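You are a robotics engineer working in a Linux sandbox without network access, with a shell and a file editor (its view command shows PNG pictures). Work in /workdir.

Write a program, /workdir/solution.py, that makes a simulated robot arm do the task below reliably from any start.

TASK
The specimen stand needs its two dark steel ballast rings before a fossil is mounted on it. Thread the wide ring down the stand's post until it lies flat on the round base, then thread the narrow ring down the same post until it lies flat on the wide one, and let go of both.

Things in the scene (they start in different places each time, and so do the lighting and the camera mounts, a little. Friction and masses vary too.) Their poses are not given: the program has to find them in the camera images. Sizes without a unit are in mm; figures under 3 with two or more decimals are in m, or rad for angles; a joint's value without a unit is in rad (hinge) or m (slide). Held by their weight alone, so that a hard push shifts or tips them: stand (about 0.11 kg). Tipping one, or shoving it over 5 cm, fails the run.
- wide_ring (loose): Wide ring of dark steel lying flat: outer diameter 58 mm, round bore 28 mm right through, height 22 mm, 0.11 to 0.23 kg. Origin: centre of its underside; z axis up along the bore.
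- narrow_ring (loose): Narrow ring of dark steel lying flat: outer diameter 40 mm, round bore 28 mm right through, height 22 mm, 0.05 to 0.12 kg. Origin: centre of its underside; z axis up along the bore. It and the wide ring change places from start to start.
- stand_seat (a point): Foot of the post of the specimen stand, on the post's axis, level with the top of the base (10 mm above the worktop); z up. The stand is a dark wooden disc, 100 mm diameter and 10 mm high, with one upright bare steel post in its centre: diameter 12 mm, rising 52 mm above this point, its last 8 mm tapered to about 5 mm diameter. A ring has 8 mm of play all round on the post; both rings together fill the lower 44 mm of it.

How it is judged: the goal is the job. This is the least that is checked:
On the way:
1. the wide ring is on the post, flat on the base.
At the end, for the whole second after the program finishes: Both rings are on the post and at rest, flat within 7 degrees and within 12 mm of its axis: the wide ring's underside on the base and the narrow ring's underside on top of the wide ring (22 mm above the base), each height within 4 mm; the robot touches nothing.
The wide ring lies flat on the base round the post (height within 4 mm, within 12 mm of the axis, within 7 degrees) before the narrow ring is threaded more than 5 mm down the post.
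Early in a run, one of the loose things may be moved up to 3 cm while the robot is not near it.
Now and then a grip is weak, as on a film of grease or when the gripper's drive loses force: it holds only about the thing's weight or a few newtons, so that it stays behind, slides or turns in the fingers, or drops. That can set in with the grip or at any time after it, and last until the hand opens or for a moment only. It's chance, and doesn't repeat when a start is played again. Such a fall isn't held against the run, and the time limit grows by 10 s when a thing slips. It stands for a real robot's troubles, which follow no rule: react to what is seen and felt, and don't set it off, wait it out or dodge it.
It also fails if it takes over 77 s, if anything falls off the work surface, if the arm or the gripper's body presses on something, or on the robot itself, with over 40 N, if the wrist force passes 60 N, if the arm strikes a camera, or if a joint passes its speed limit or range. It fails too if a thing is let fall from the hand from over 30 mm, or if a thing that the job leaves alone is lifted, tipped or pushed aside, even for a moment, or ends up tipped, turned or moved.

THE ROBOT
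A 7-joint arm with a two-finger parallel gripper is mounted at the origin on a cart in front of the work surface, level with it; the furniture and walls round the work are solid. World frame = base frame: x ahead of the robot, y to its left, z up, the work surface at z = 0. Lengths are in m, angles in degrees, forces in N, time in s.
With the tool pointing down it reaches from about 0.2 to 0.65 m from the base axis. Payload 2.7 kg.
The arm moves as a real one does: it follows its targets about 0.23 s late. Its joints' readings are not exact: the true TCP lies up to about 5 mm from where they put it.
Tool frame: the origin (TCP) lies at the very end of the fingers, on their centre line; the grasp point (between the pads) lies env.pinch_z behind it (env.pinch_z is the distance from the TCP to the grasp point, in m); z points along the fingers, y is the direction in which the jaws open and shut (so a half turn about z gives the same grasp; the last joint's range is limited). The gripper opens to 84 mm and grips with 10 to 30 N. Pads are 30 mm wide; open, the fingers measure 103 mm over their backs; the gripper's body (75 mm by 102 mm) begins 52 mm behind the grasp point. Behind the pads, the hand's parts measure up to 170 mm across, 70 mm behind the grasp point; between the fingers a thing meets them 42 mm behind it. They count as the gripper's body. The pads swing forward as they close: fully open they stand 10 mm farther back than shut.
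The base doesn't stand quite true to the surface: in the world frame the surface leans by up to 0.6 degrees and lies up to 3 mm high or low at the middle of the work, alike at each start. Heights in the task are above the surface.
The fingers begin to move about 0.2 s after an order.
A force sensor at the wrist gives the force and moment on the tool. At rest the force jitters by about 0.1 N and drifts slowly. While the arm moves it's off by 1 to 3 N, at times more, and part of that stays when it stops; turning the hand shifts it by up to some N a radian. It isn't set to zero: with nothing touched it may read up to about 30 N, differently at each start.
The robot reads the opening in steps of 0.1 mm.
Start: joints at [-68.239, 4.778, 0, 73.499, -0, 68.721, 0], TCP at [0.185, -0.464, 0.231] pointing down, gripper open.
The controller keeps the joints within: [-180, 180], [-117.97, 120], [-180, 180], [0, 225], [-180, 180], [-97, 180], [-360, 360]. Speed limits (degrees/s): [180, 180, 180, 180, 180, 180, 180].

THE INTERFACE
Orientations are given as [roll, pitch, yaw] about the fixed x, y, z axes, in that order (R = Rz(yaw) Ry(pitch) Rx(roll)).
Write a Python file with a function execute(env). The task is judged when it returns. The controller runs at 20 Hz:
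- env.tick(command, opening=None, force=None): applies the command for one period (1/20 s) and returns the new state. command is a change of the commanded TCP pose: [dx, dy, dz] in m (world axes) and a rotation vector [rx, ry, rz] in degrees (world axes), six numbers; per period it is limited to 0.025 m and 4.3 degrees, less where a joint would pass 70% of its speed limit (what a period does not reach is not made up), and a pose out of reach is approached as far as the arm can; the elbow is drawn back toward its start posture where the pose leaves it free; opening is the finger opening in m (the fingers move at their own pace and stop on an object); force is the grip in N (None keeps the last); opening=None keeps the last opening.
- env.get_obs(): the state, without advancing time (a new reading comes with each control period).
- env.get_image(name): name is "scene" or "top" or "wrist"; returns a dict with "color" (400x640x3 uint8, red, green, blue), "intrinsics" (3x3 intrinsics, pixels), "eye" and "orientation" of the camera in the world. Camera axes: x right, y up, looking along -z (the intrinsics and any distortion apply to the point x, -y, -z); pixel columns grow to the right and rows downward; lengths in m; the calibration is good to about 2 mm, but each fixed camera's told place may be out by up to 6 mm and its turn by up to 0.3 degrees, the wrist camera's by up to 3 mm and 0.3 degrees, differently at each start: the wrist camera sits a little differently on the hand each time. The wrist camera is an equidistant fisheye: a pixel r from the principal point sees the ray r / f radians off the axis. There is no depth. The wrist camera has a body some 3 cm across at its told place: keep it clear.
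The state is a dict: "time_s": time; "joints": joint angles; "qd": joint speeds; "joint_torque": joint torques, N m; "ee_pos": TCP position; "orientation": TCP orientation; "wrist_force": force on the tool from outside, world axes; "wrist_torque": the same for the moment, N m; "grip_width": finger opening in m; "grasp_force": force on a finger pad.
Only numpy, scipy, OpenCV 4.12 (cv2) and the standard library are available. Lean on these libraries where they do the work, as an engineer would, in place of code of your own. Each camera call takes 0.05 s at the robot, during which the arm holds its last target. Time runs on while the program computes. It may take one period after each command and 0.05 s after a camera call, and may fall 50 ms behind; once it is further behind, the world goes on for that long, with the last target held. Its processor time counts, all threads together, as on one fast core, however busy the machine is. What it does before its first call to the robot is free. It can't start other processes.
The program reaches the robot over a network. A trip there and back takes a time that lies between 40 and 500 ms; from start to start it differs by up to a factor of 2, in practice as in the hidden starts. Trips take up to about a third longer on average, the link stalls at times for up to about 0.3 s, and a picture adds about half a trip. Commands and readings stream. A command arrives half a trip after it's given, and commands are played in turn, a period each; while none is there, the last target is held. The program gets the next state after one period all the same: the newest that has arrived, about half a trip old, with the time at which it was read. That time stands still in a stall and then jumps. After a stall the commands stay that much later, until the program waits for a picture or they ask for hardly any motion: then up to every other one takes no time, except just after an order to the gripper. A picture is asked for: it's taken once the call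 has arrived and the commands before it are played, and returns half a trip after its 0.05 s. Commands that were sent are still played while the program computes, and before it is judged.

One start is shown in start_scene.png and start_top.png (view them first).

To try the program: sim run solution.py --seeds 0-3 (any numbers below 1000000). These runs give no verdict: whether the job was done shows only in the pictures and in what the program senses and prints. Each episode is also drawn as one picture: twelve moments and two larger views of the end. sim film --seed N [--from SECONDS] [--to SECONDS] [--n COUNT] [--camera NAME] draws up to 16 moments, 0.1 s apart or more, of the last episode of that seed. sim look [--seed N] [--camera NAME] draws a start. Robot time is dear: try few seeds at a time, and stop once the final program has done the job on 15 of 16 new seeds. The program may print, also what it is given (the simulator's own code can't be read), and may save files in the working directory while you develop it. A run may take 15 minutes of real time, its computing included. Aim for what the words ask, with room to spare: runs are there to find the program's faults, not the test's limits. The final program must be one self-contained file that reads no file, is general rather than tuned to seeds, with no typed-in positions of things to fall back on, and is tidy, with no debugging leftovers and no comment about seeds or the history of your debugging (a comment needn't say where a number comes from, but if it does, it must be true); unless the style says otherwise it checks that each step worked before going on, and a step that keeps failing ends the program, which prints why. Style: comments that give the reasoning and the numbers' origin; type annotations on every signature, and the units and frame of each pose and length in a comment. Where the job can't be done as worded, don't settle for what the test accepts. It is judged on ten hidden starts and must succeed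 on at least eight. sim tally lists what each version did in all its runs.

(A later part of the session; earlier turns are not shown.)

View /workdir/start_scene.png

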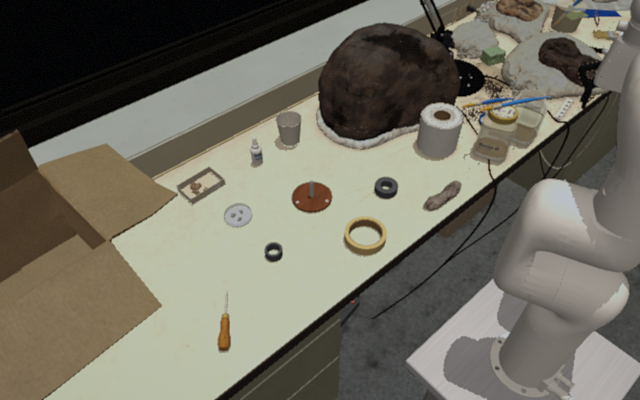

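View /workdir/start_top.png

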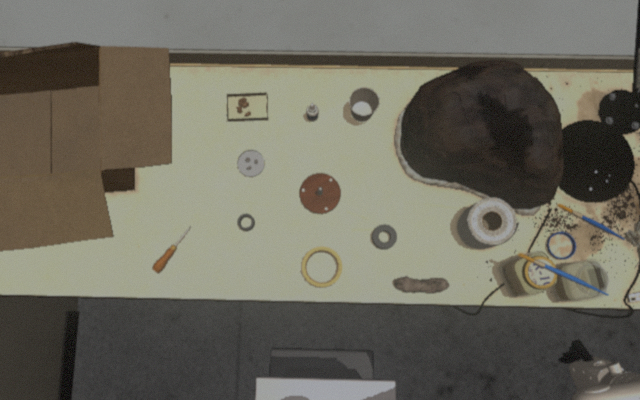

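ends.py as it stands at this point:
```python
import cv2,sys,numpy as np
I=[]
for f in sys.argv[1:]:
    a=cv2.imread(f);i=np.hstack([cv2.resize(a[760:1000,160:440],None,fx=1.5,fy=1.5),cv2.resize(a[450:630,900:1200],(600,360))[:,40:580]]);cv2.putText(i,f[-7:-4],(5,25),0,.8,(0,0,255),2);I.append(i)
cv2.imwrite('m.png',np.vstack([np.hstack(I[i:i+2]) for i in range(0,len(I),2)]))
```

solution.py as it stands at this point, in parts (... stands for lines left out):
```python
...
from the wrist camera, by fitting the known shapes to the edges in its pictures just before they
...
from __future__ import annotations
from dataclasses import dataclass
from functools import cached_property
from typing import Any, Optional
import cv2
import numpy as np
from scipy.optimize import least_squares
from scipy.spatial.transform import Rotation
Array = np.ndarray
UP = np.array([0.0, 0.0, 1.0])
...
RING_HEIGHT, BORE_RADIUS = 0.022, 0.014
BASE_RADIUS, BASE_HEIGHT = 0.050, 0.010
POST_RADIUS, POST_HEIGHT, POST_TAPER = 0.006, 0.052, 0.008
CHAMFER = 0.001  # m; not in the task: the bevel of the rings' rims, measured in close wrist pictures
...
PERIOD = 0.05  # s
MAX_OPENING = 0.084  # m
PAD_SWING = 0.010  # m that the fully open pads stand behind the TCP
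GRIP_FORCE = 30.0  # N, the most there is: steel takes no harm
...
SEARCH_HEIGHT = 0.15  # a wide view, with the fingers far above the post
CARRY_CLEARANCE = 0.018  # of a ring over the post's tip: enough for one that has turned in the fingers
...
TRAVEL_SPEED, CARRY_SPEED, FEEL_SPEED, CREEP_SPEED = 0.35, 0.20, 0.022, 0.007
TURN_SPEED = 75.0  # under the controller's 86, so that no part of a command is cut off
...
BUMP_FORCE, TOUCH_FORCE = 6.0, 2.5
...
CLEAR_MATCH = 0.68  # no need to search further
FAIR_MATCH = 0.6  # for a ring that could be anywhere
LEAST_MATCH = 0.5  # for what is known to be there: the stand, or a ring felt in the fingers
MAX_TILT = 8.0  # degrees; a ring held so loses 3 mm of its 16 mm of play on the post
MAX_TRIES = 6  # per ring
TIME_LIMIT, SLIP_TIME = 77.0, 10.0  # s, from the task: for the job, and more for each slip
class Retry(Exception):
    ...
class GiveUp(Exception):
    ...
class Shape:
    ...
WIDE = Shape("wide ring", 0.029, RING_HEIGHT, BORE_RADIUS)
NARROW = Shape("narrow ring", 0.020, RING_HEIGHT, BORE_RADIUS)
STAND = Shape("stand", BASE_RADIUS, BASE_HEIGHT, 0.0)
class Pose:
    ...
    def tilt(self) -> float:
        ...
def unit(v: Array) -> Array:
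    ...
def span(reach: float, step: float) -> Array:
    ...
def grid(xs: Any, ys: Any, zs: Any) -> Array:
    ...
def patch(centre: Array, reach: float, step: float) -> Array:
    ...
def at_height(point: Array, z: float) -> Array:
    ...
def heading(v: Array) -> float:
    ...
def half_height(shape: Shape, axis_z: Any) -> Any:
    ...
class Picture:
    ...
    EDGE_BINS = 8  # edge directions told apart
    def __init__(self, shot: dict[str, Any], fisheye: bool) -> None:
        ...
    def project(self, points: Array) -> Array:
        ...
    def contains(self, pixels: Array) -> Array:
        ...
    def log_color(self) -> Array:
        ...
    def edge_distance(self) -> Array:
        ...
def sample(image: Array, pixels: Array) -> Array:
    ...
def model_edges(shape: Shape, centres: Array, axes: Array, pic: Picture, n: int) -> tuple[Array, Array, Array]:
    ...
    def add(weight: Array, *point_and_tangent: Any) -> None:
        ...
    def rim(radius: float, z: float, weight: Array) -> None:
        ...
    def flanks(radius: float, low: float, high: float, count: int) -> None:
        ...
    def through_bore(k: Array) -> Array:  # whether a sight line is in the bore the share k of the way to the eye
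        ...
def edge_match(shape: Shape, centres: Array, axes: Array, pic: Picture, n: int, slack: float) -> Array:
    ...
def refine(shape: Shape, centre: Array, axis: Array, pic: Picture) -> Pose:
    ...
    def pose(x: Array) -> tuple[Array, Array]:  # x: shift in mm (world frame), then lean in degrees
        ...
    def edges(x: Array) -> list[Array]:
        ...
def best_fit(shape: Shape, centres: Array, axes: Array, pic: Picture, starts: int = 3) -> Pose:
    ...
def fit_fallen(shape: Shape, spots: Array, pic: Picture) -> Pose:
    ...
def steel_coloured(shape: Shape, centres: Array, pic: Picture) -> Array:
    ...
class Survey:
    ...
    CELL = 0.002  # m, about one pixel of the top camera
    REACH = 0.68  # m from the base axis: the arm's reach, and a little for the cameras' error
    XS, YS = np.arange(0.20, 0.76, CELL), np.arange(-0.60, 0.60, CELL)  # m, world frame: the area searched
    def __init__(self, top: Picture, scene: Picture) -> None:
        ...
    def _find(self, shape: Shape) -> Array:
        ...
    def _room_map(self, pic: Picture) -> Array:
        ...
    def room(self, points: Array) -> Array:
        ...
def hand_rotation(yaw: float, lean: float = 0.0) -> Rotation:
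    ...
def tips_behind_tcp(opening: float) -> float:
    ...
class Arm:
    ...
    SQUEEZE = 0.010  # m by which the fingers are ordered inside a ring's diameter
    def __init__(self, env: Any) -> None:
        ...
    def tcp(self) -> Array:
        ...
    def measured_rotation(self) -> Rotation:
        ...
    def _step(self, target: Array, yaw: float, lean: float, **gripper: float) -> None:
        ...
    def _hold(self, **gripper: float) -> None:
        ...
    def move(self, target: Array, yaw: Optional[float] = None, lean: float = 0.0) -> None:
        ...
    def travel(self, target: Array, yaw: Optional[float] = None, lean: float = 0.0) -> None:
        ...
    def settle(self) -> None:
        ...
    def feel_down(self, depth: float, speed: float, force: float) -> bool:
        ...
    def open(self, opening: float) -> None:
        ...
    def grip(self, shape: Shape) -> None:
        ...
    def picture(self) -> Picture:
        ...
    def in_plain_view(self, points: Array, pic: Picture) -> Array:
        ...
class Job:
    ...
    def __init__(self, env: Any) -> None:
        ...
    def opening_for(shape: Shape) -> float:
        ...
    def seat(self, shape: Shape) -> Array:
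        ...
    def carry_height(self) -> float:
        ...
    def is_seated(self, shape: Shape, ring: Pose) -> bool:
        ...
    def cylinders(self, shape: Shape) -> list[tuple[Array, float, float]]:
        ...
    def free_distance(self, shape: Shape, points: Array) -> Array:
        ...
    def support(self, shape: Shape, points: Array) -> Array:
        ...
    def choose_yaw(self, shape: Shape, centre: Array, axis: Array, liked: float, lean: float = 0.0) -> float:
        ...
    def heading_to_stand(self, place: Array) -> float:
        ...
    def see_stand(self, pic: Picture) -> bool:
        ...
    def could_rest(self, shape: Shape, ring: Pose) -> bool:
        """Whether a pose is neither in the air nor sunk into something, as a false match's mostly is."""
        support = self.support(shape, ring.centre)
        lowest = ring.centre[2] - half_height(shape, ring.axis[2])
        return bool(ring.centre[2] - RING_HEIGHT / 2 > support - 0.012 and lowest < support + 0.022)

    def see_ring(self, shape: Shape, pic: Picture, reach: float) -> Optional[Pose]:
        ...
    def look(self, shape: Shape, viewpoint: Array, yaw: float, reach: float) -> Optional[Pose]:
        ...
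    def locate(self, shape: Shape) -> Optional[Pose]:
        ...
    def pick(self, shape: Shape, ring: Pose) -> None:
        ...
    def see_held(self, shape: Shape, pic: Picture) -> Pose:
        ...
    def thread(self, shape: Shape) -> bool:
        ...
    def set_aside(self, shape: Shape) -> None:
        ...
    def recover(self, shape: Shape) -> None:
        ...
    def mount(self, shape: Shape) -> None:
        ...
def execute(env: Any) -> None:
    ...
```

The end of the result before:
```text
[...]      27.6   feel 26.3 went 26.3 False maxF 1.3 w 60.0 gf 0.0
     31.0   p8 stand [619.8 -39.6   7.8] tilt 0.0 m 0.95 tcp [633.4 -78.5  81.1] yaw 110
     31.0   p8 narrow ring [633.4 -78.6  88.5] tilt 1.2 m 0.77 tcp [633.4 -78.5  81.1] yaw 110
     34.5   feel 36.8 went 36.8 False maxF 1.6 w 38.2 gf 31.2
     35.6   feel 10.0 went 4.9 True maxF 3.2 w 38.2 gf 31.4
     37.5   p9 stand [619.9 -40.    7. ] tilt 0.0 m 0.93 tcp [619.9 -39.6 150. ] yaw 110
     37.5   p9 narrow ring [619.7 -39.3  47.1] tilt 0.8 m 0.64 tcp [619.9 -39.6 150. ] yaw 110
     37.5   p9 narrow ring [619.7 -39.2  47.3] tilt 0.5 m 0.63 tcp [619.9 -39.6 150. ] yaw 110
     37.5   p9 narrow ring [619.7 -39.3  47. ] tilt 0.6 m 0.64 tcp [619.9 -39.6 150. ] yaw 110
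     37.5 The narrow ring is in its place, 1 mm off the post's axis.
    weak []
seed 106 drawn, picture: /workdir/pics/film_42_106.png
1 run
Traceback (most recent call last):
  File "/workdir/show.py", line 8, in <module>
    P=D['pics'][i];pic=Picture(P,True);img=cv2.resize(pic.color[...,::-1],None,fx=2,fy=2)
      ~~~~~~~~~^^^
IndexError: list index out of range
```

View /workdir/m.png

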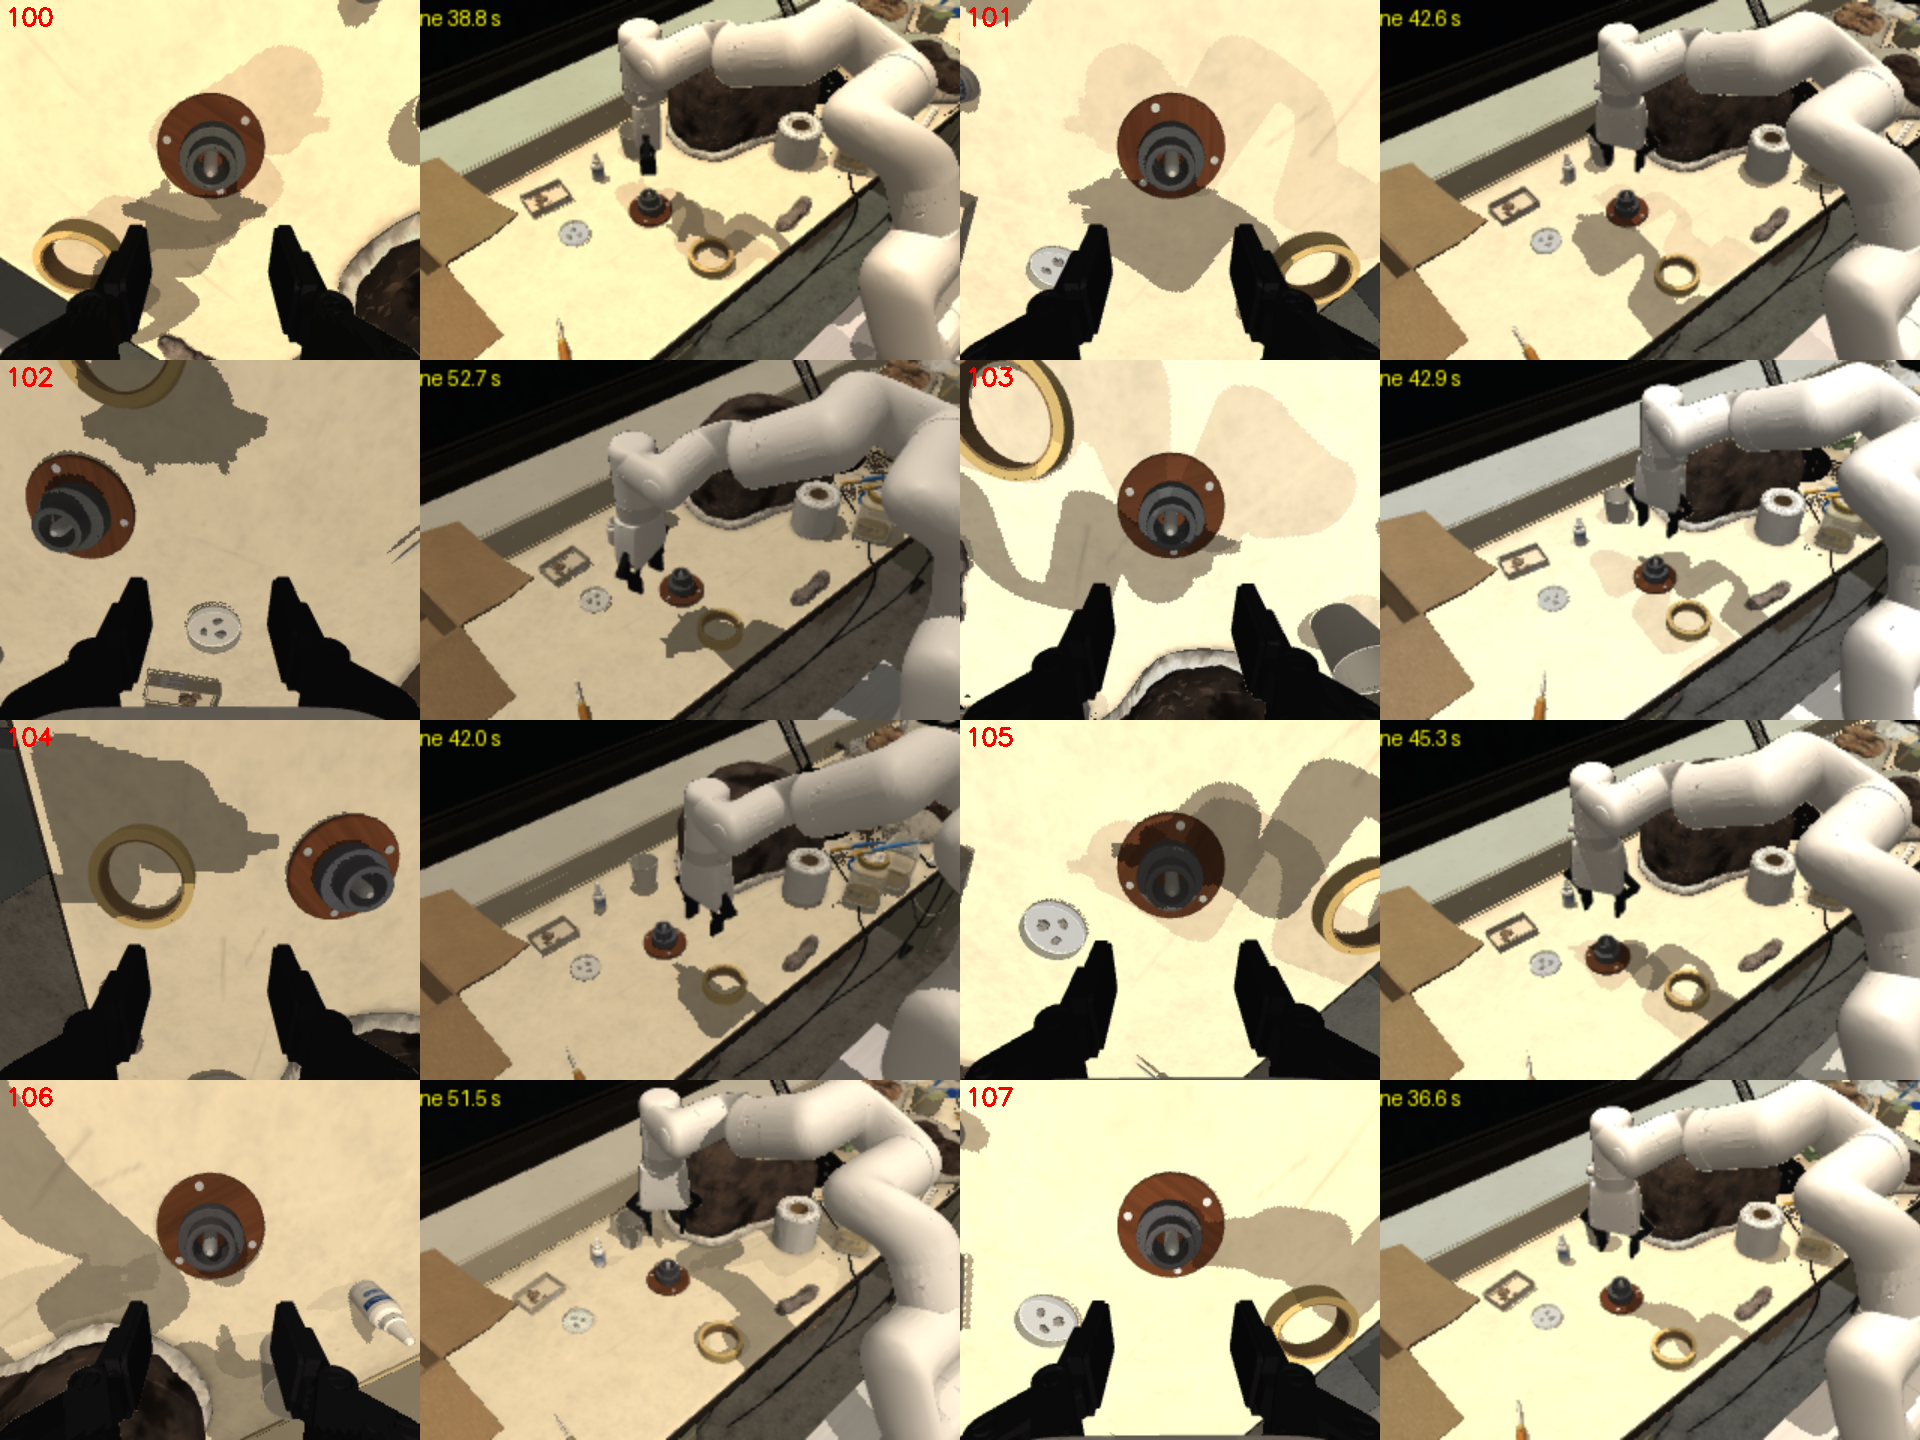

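```bash
cd /workdir; cat > t6.py <<'E'
import pickle
from solution import *
np.set_printoptions(precision=1,suppress=True,linewidth=200)
rng=np.random.default_rng(0)
for f in ('20342','84842','56787'):
  P=pickle.load(open('d/r%s.pkl'%f,'rb'))['pics'][-1];st=P['fits'][0][1];seat=st+.038*UP
  for i in range(10):
    M=np.float32([[1,0,rng.uniform(-.5,.5)],[0,1,rng.uniform(-.5,.5)]])
    pic=Picture(dict(P,color=np.clip(cv2.warpAffine(P['color'],M,(640,400))+rng.normal(0,1.5,(400,640,3)),0,255).astype('u1')),True)
    sp=patch(st+.027*UP,.025,.005)
    F=[best_fit(NARROW,patch(seat+rng.normal(0,.001,3),.045,.003),UP,pic),best_fit(NARROW,patch(seat,.009,.003),UP,pic),fit_fallen(NARROW,sp,pic)]
    print(f,*['%s t%.0f m%.2f |'%((p.centre-seat)*1e3,p.tilt,p.match) for p in F])
E
python3 t6.py
```

```text
20342 [-0.3  0.8  1.8] t0 m0.63 | [-0.2  0.7  1.6] t1 m0.63 | [-0.2  0.7  1.6] t1 m0.63 |
20342 [-0.   0.5  1.7] t1 m0.63 | [-0.1  0.6  2. ] t0 m0.63 | [ 2.  -5.7 -5.2] t24 m0.65 |
20342 [-0.6  0.7  1.8] t0 m0.65 | [-0.6  0.7  1.7] t0 m0.65 | [ 0.8 -5.3 -4.2] t25 m0.65 |
20342 [-0.   1.1  1.8] t1 m0.64 | [0.  1.1 1.7] t1 m0.63 | [0.  1.1 1.7] t1 m0.63 |
20342 [-0.3  0.1  1.4] t1 m0.64 | [-0.3  0.2  1.8] t1 m0.65 | [-0.3  0.2  1.8] t1 m0.65 |
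20342 [-0.3  0.8  2. ] t1 m0.64 | [-0.3  0.8  2.1] t0 m0.63 | [-0.3  0.8  2.1] t0 m0.63 |
20342 [-0.5  0.5  1.8] t0 m0.63 | [-0.4  0.5  1.8] t1 m0.63 | [ 0.9 -5.4 -4.1] t25 m0.64 |
20342 [0.1 0.8 1.8] t1 m0.64 | [0.  0.9 2. ] t0 m0.65 | [0.  0.9 2. ] t0 m0.65 |
20342 [0.  0.6 1.9] t1 m0.64 | [-0.1  0.6  1.9] t1 m0.64 | [-0.1  0.6  1.9] t1 m0.64 |
20342 [-0.   0.7  2. ] t1 m0.64 | [0.  0.6 1.7] t1 m0.64 | [0.  0.6 1.7] t1 m0.64 |
84842 [ 3.1  3.3 -3. ] t4 m0.59 | [ 3.6  3.2 -1. ] t6 m0.58 | [2.7 2.1 0.7] t23 m0.61 |
84842 [ 3.9  3.6 -0.3] t6 m0.54 | [4.8 3.9 2. ] t7 m0.56 | [ 0.9  3.4 -4.4] t59 m0.58 |
84842 [ 3.5  3.4 -1.1] t6 m0.57 | [4.7 3.9 1.7] t7 m0.57 | [ 2.3  2.2 -0.4] t22 m0.62 |
84842 [ 4.1  3.6 -0.5] t6 m0.58 | [ 1.1 -0.2  2.6] t1 m0.59 | [ 1.   3.3 -5.1] t57 m0.62 |
84842 [4.4 3.8 0.5] t6 m0.57 | [1.3 0.2 3.4] t2 m0.57 | [2.8 2.3 0.4] t23 m0.64 |
84842 [ 0.9 -0.4  2.6] t1 m0.57 | [ 0.9 -0.4  2.5] t1 m0.57 | [ 1.2  3.1 -4.7] t57 m0.59 |
84842 [ 3.2  3.1 -2.6] t6 m0.58 | [4.  3.7 0.6] t7 m0.58 | [ 1.9  3.5 -2.9] t59 m0.59 |
84842 [0.9 0.1 2.7] t1 m0.58 | [ 4.7  3.8 18.5] t4 m0.58 | [2.6 2.6 0.1] t22 m0.61 |
84842 [ 3.5  3.9 -0.9] t6 m0.57 | [4.2 4.1 0.5] t6 m0.58 | [2.4 2.5 0.2] t22 m0.62 |
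84842 [0.7 0.2 1.9] t1 m0.54 | [4.1 4.4 0.7] t7 m0.56 | [ 2.6  2.8 -0.7] t21 m0.58 |
56787 [ 1.  -1.6  3.9] t1 m0.62 | [ 1.  -1.6  3.7] t0 m0.63 | [ 1.  -1.6  3.7] t0 m0.63 |
56787 [ 1.  -1.5  2.6] t0 m0.65 | [ 0.7 -1.   1.5] t1 m0.64 | [ 0.7 -1.   1.5] t1 m0.64 |
56787 [ 0.9 -0.9  2.1] t0 m0.64 | [ 1.3 -1.3  3.3] t0 m0.65 | [ 1.3 -1.3  3.3] t0 m0.65 |
56787 [ 1.  -1.8  3.5] t1 m0.66 | [ 0.8 -1.6  2.7] t1 m0.65 | [ 0.8 -1.6  2.7] t1 m0.65 |
56787 [ 0.8 -1.4  3.5] t1 m0.64 | [ 0.7 -1.4  3.5] t1 m0.64 | [ 0.7 -1.4  3.5] t1 m0.64 |
56787 [ 1.  -1.   2.3] t1 m0.63 | [ 0.8 -0.9  2.4] t0 m0.61 | [ 3.7  6.2 -8.9] t22 m0.62 |
56787 [ 0.8 -1.8  3.4] t1 m0.63 | [ 0.9 -1.8  3.2] t0 m0.63 | [ 0.9 -1.8  3.2] t0 m0.63 |
56787 [ 1.1 -1.1  2.8] t1 m0.64 | [ 1.2 -1.4  3.7] t1 m0.64 | [ 1.2 -1.4  3.7] t1 m0.64 |
56787 [ 1.1 -1.6  3.3] t0 m0.63 | [ 0.8 -0.9  1.6] t1 m0.61 | [ 0.8 -0.9  1.6] t1 m0.61 |
56787 [ 1.4 -2.3  4.9] t0 m0.64 | [ 0.8 -1.2  1.9] t1 m0.62 | [ 0.8 -1.2  1.9] t1 m0.62 |
```

```bash
cd /workdir; python3 - <<'E'
s=open('solution.py').read()
a='''        support = self.support(shape, ring.centre)
'''
assert s.count(a)==1
s=s.replace(a,'''        if np.hypot(*(ring.centre - self.places[STAND])[:2]) < BORE_RADIUS:
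            return self.is_seated(shape, ring)  # round the post it slides down and lies flat
'''+a)
open('solution.py','w').write(s)
E
awk 'length>120' solution.py; sim run solution.py --seeds 200-215 | grep -v drawn; python3 ends.py $(ls pics/film_*_20[0-7].png); cp m.png m1.png;  python3 ends.py $(ls pics/film_*_20[89].png pics/film_*_21[0-5].png)
```

View /workdir/m1.png

View /workdir/m.png

```text
seed 200: ran (36.92 s, 0.47 s of it while the program computed)
  peaks (forces smoothed over 0.04 s; joint_speed as a share of its limit): {'wrist_N': 5.18, 'joint_speed': 0.48}
  printed:
    The wide ring is in its place, 2 mm off the post's axis.
    The narrow ring is in its place, 1 mm off the post's axis.
seed 201: ran (39.07 s, 0.48 s of it while the program computed)
  peaks (forces smoothed over 0.04 s; joint_speed as a share of its limit): {'wrist_N': 5.5, 'joint_speed': 0.45}
  printed:
    The wide ring is in its place, 1 mm off the post's axis.
    The narrow ring is in its place, 1 mm off the post's axis.
seed 202: ran (36.3 s, 0.47 s of it while the program computed)
  peaks (forces smoothed over 0.04 s; joint_speed as a share of its limit): {'wrist_N': 6.0, 'joint_speed': 0.5}
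  printed:
    The wide ring is in its place, 2 mm off the post's axis.
    The narrow ring is in its place, 1 mm off the post's axis.
seed 203: ran (43.35 s, 1.17 s of it while the program computed)
  peaks (forces smoothed over 0.04 s; joint_speed as a share of its limit): {'wrist_N': 6.4, 'joint_speed': 0.45}
  printed:
    The wide ring is in its place, 1 mm off the post's axis.
    The narrow ring is in its place, 2 mm off the post's axis.
seed 204: ran (43.06 s, 0.41 s of it while the program computed)
  peaks (forces smoothed over 0.04 s; joint_speed as a share of its limit): {'wrist_N': 5.72, 'joint_speed': 0.48}
  printed:
    Trying again: the wide ring slipped out of the fingers
    The wide ring is in its place, 2 mm off the post's axis.
    The narrow ring is in its place, 1 mm off the post's axis.
seed 205: ran (44.73 s, 0.42 s of it while the program computed)
  peaks (forces smoothed over 0.04 s; joint_speed as a share of its limit): {'wrist_N': 5.54, 'joint_speed': 0.5}
  printed:
    The wide ring is in its place, 2 mm off the post's axis.
    The narrow ring is in its place, 0 mm off the post's axis.
seed 206: ran (38.44 s, 0.68 s of it while the program computed)
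  peaks (forces smoothed over 0.04 s; joint_speed as a share of its limit): {'wrist_N': 6.21, 'joint_speed': 0.47}
  printed:
    The wide ring is in its place, 1 mm off the post's axis.
    The narrow ring is in its place, 2 mm off the post's axis.
seed 207: ran (38.0 s, 0.52 s of it while the program computed)
  peaks (forces smoothed over 0.04 s; joint_speed as a share of its limit): {'wrist_N': 7.42, 'joint_speed': 0.46}
  printed:
    The wide ring is in its place, 1 mm off the post's axis.
    The narrow ring is in its place, 1 mm off the post's axis.
seed 208: ran (42.64 s, 1.55 s of it while the program computed)
  peaks (forces smoothed over 0.04 s; joint_speed as a share of its limit): {'wrist_N': 5.67, 'joint_speed': 0.47}
  printed:
    The wide ring is in its place, 1 mm off the post's axis.
    The narrow ring is in its place, 2 mm off the post's axis.
seed 209: ran (39.08 s, 0.92 s of it while the program computed)
  peaks (forces smoothed over 0.04 s; joint_speed as a share of its limit): {'wrist_N': 6.71, 'joint_speed': 0.49}
  printed:
    The wide ring is in its place, 2 mm off the post's axis.
    The narrow ring is in its place, 2 mm off the post's axis.
seed 210: ran (40.97 s, 0.75 s of it while the program computed)
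  peaks (forces smoothed over 0.04 s; joint_speed as a share of its limit): {'wrist_N': 7.5, 'joint_speed': 0.47}
  printed:
    The wide ring is in its place, 2 mm off the post's axis.
    The narrow ring is in its place, 2 mm off the post's axis.
seed 211: ran (41.51 s, 0.66 s of it while the program computed)
  peaks (forces smoothed over 0.04 s; joint_speed as a share of its limit): {'wrist_N': 6.11, 'joint_speed': 0.47}
  printed:
    The wide ring is in its place, 1 mm off the post's axis.
    The narrow ring is in its place, 2 mm off the post's axis.
seed 212: ran (37.1 s, 0.39 s of it while the program computed)
  peaks (forces smoothed over 0.04 s; joint_speed as a share of its limit): {'wrist_N': 6.56, 'joint_speed': 0.49}
  printed:
    The wide ring is in its place, 2 mm off the post's axis.
    The narrow ring is in its place, 1 mm off the post's axis.
seed 213: ran (39.62 s, 0.46 s of it while the program computed)
  peaks (forces smoothed over 0.04 s; joint_speed as a share of its limit): {'wrist_N': 6.04, 'joint_speed': 0.5}
  printed:
    The wide ring is in its place, 1 mm off the post's axis.
    The narrow ring is in its place, 2 mm off the post's axis.
seed 214: ran (38.83 s, 0.55 s of it while the program computed)
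  peaks (forces smoothed over 0.04 s; joint_speed as a share of its limit): {'wrist_N': 8.73, 'joint_speed': 0.47}
  printed:
    The wide ring is in its place, 1 mm off the post's axis.
    The narrow ring is in its place, 1 mm off the post's axis.
seed 215: ran (39.85 s, 0.96 s of it while the program computed)
  peaks (forces smoothed over 0.04 s; joint_speed as a share of its limit): {'wrist_N': 5.54, 'joint_speed': 0.45}
  printed:
    The wide ring is in its place, 1 mm off the post's axis.
    The narrow ring is in its place, 0 mm off the post's axis.
16 run
```

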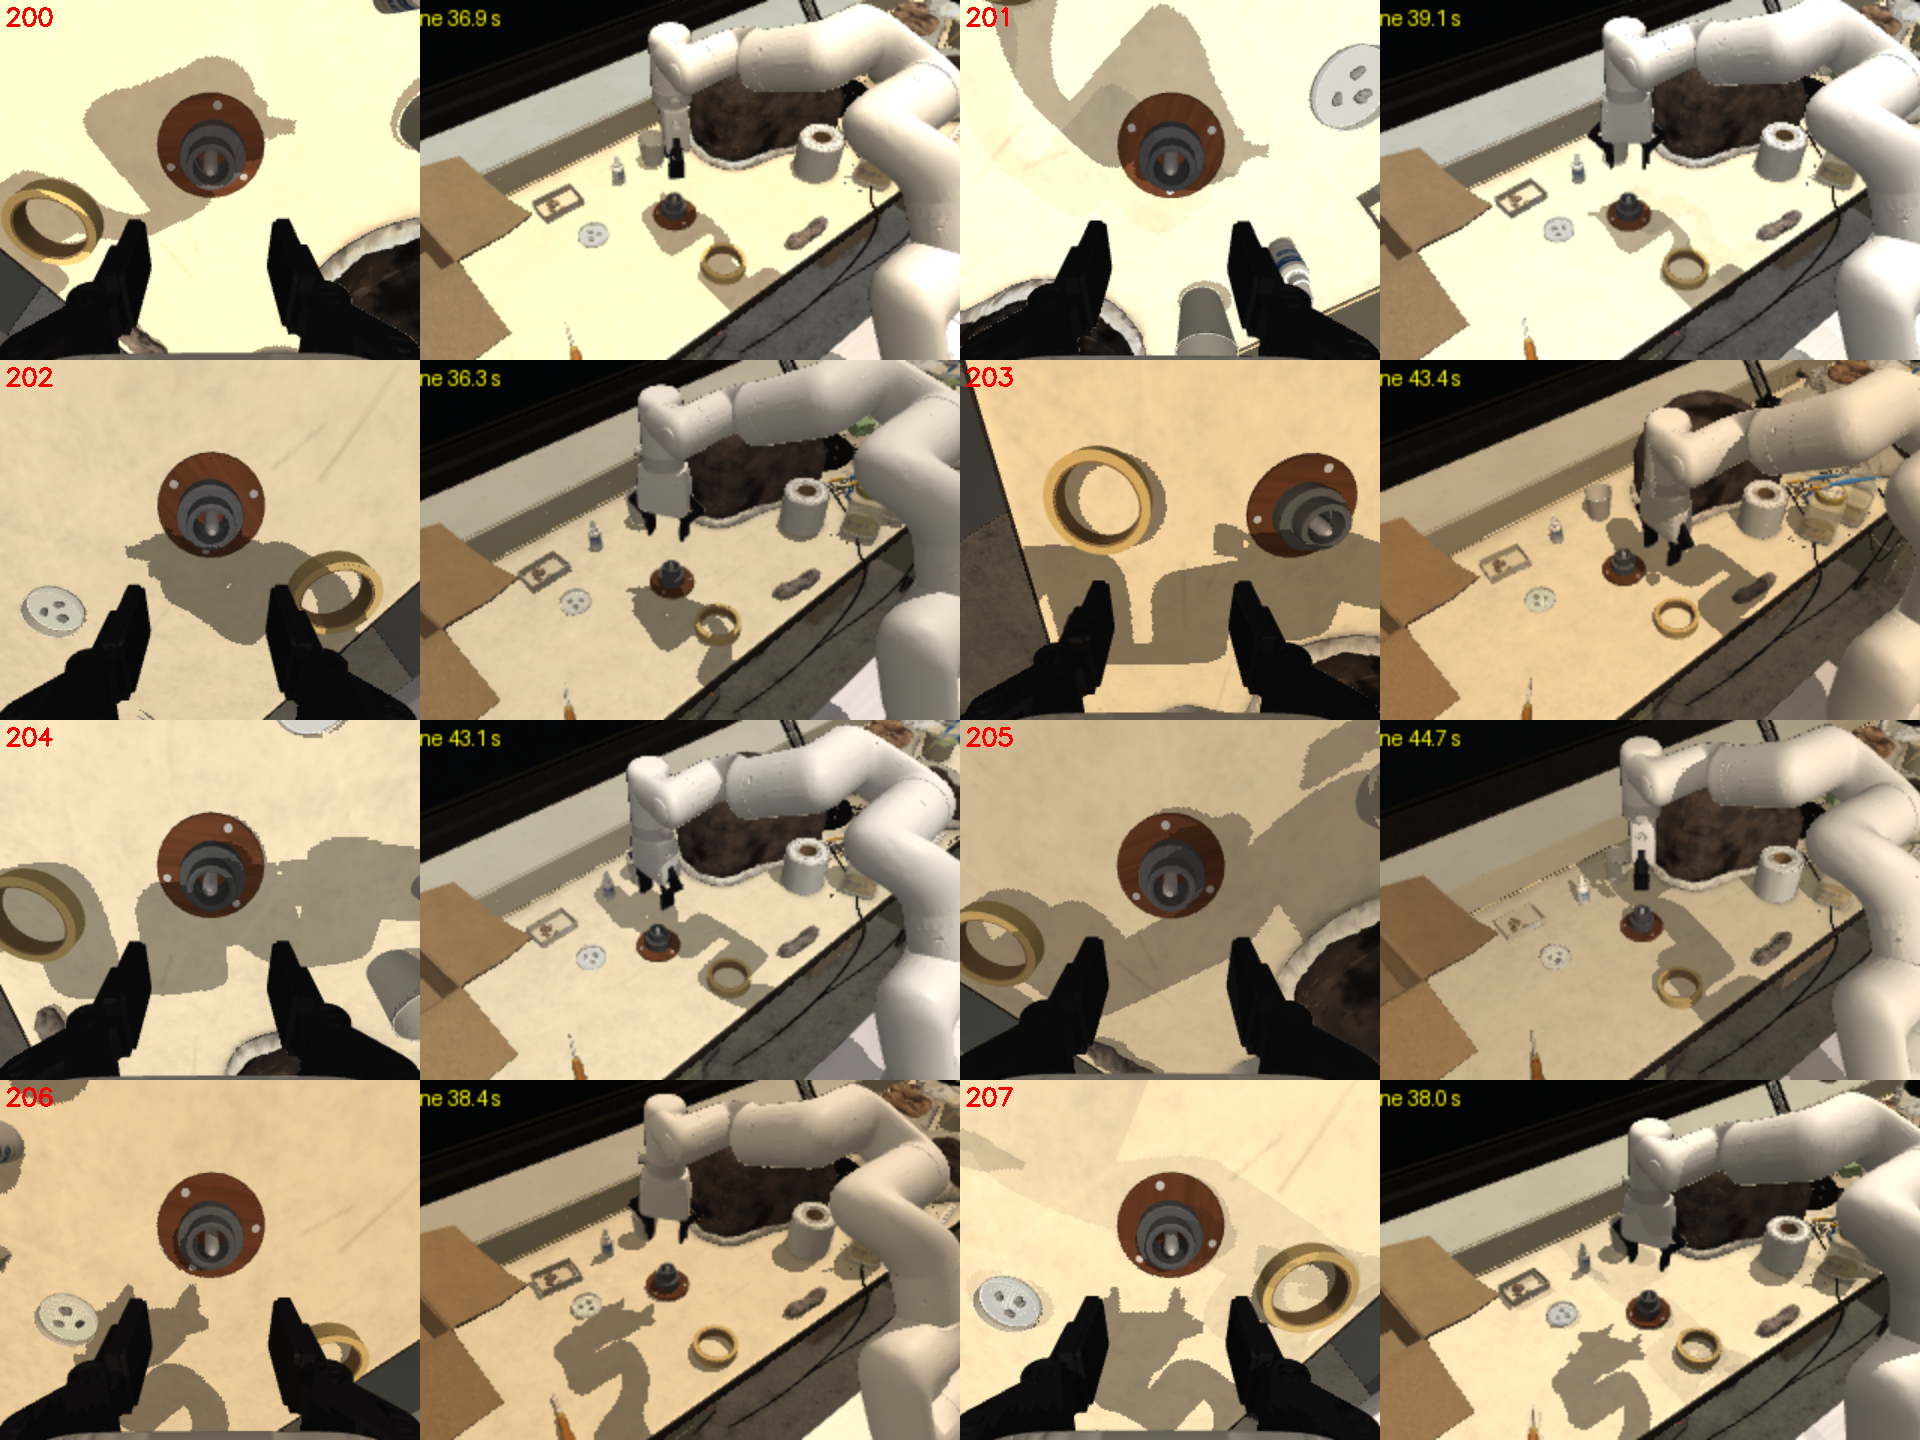

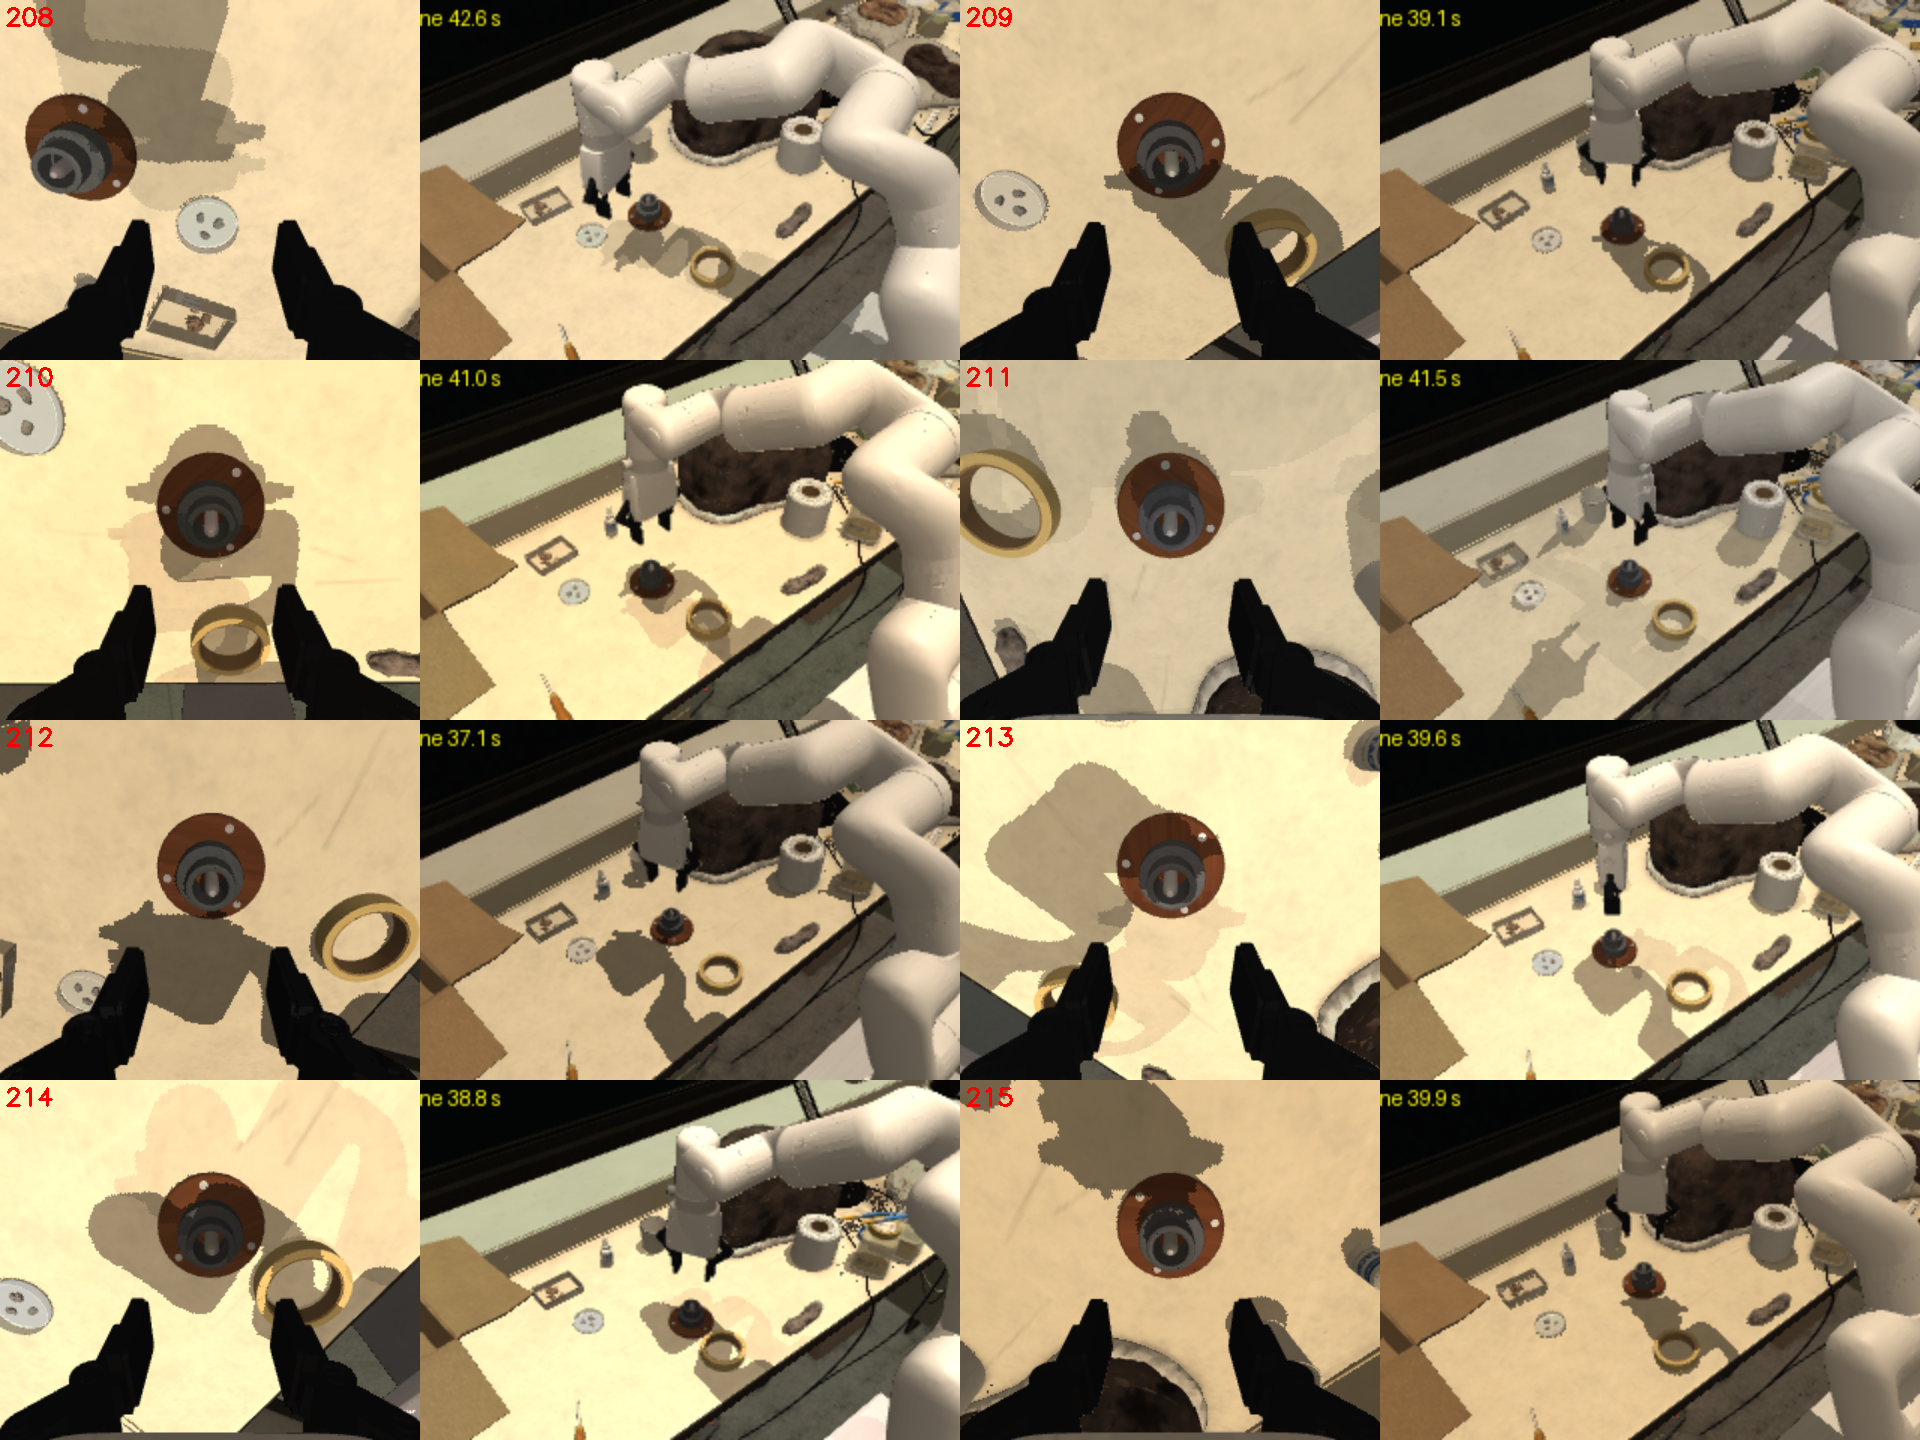

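```bash
cd /workdir; python3 - <<'E'
import ast,re
s=open('solution.py').read();t=ast.parse(s)
print([f.name for f in ast.walk(t) if isinstance(f,ast.FunctionDef) and (f.returns is None or any(a.annotation is None and a.arg!='self' for a in f.args.args))])
print([n for n in set(re.findall(r'\b[A-Z_]{4,}\b',s))|{f.name for f in ast.walk(t) if isinstance(f,ast.FunctionDef)} if len(re.findall(r'\b'+n+r'\b',s))<2], 'seed' in s, len(s.splitlines()))
E
mkdir -p dev; mv probe.py snap.py v.py vis*.py t?.py lg.py show.py wrap.py inj.py side.py dbg.py ends.py o.txt m*.png d dev/; ls; sim tally
```

```text
[]
['TM_CCOEFF_NORMED', 'execute', 'INTER_LINEAR', 'MORPH_OPEN', 'BORDER_REPLICATE', 'MORPH_GRADIENT'] False 788
dev
pics
solution.py
start_scene.png
start_top.png
versions 1-10: 24 runs
version 11, dbg.py: 1 runs, on seeds 14; peak wrist force 11 N, highest fall 0 mm, largest shift of a thing to be left alone 0 mm
version 12, dbg.py: 1 runs, on seeds 13; peak wrist force 1 N, highest fall 0 mm, largest shift of a thing to be left alone 0 mm
version 13, dbg.py: 1 runs, on seeds 14; peak wrist force 1 N, highest fall 0 mm, largest shift of a thing to be left alone 0 mm
version 14, dbg.py: 1 runs, on seeds 13; peak wrist force 3 N, highest fall 0 mm, largest shift of a thing to be left alone 0 mm
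version 15, dbg.py: 1 runs, on seeds 13; peak wrist force 21 N, highest fall 2 mm, largest shift of a thing to be left alone 0 mm
version 16, dbg.py: 1 runs, on seeds 3; peak wrist force 12 N, highest fall 4 mm, largest shift of a thing to be left alone 0 mm
version 17, dbg.py: 1 runs, on seeds 3; peak wrist force 12 N, highest fall 33 mm, largest shift of a thing to be left alone 0 mm
version 18, dbg.py: 1 runs, on seeds 15; peak wrist force 5 N, highest fall 38 mm, largest shift of a thing to be left alone 0 mm
version 19, dbg.py: 1 runs, on seeds 16; peak wrist force 7 N, highest fall 23 mm, largest shift of a thing to be left alone 0 mm
version 20, solution.py: 8 runs, on seeds 100-107; peak wrist force 10 N, highest fall 0 mm, largest shift of a thing to be left alone 0 mm
version 21, dbg.py: 1 runs, on seeds 106; peak wrist force 5 N, highest fall 0 mm, largest shift of a thing to be left alone 0 mm
version 22, solution.py as it stands: 16 runs, on seeds 200-215; peak wrist force 9 N, highest fall 0 mm, largest shift of a thing to be left alone 0 mm
```

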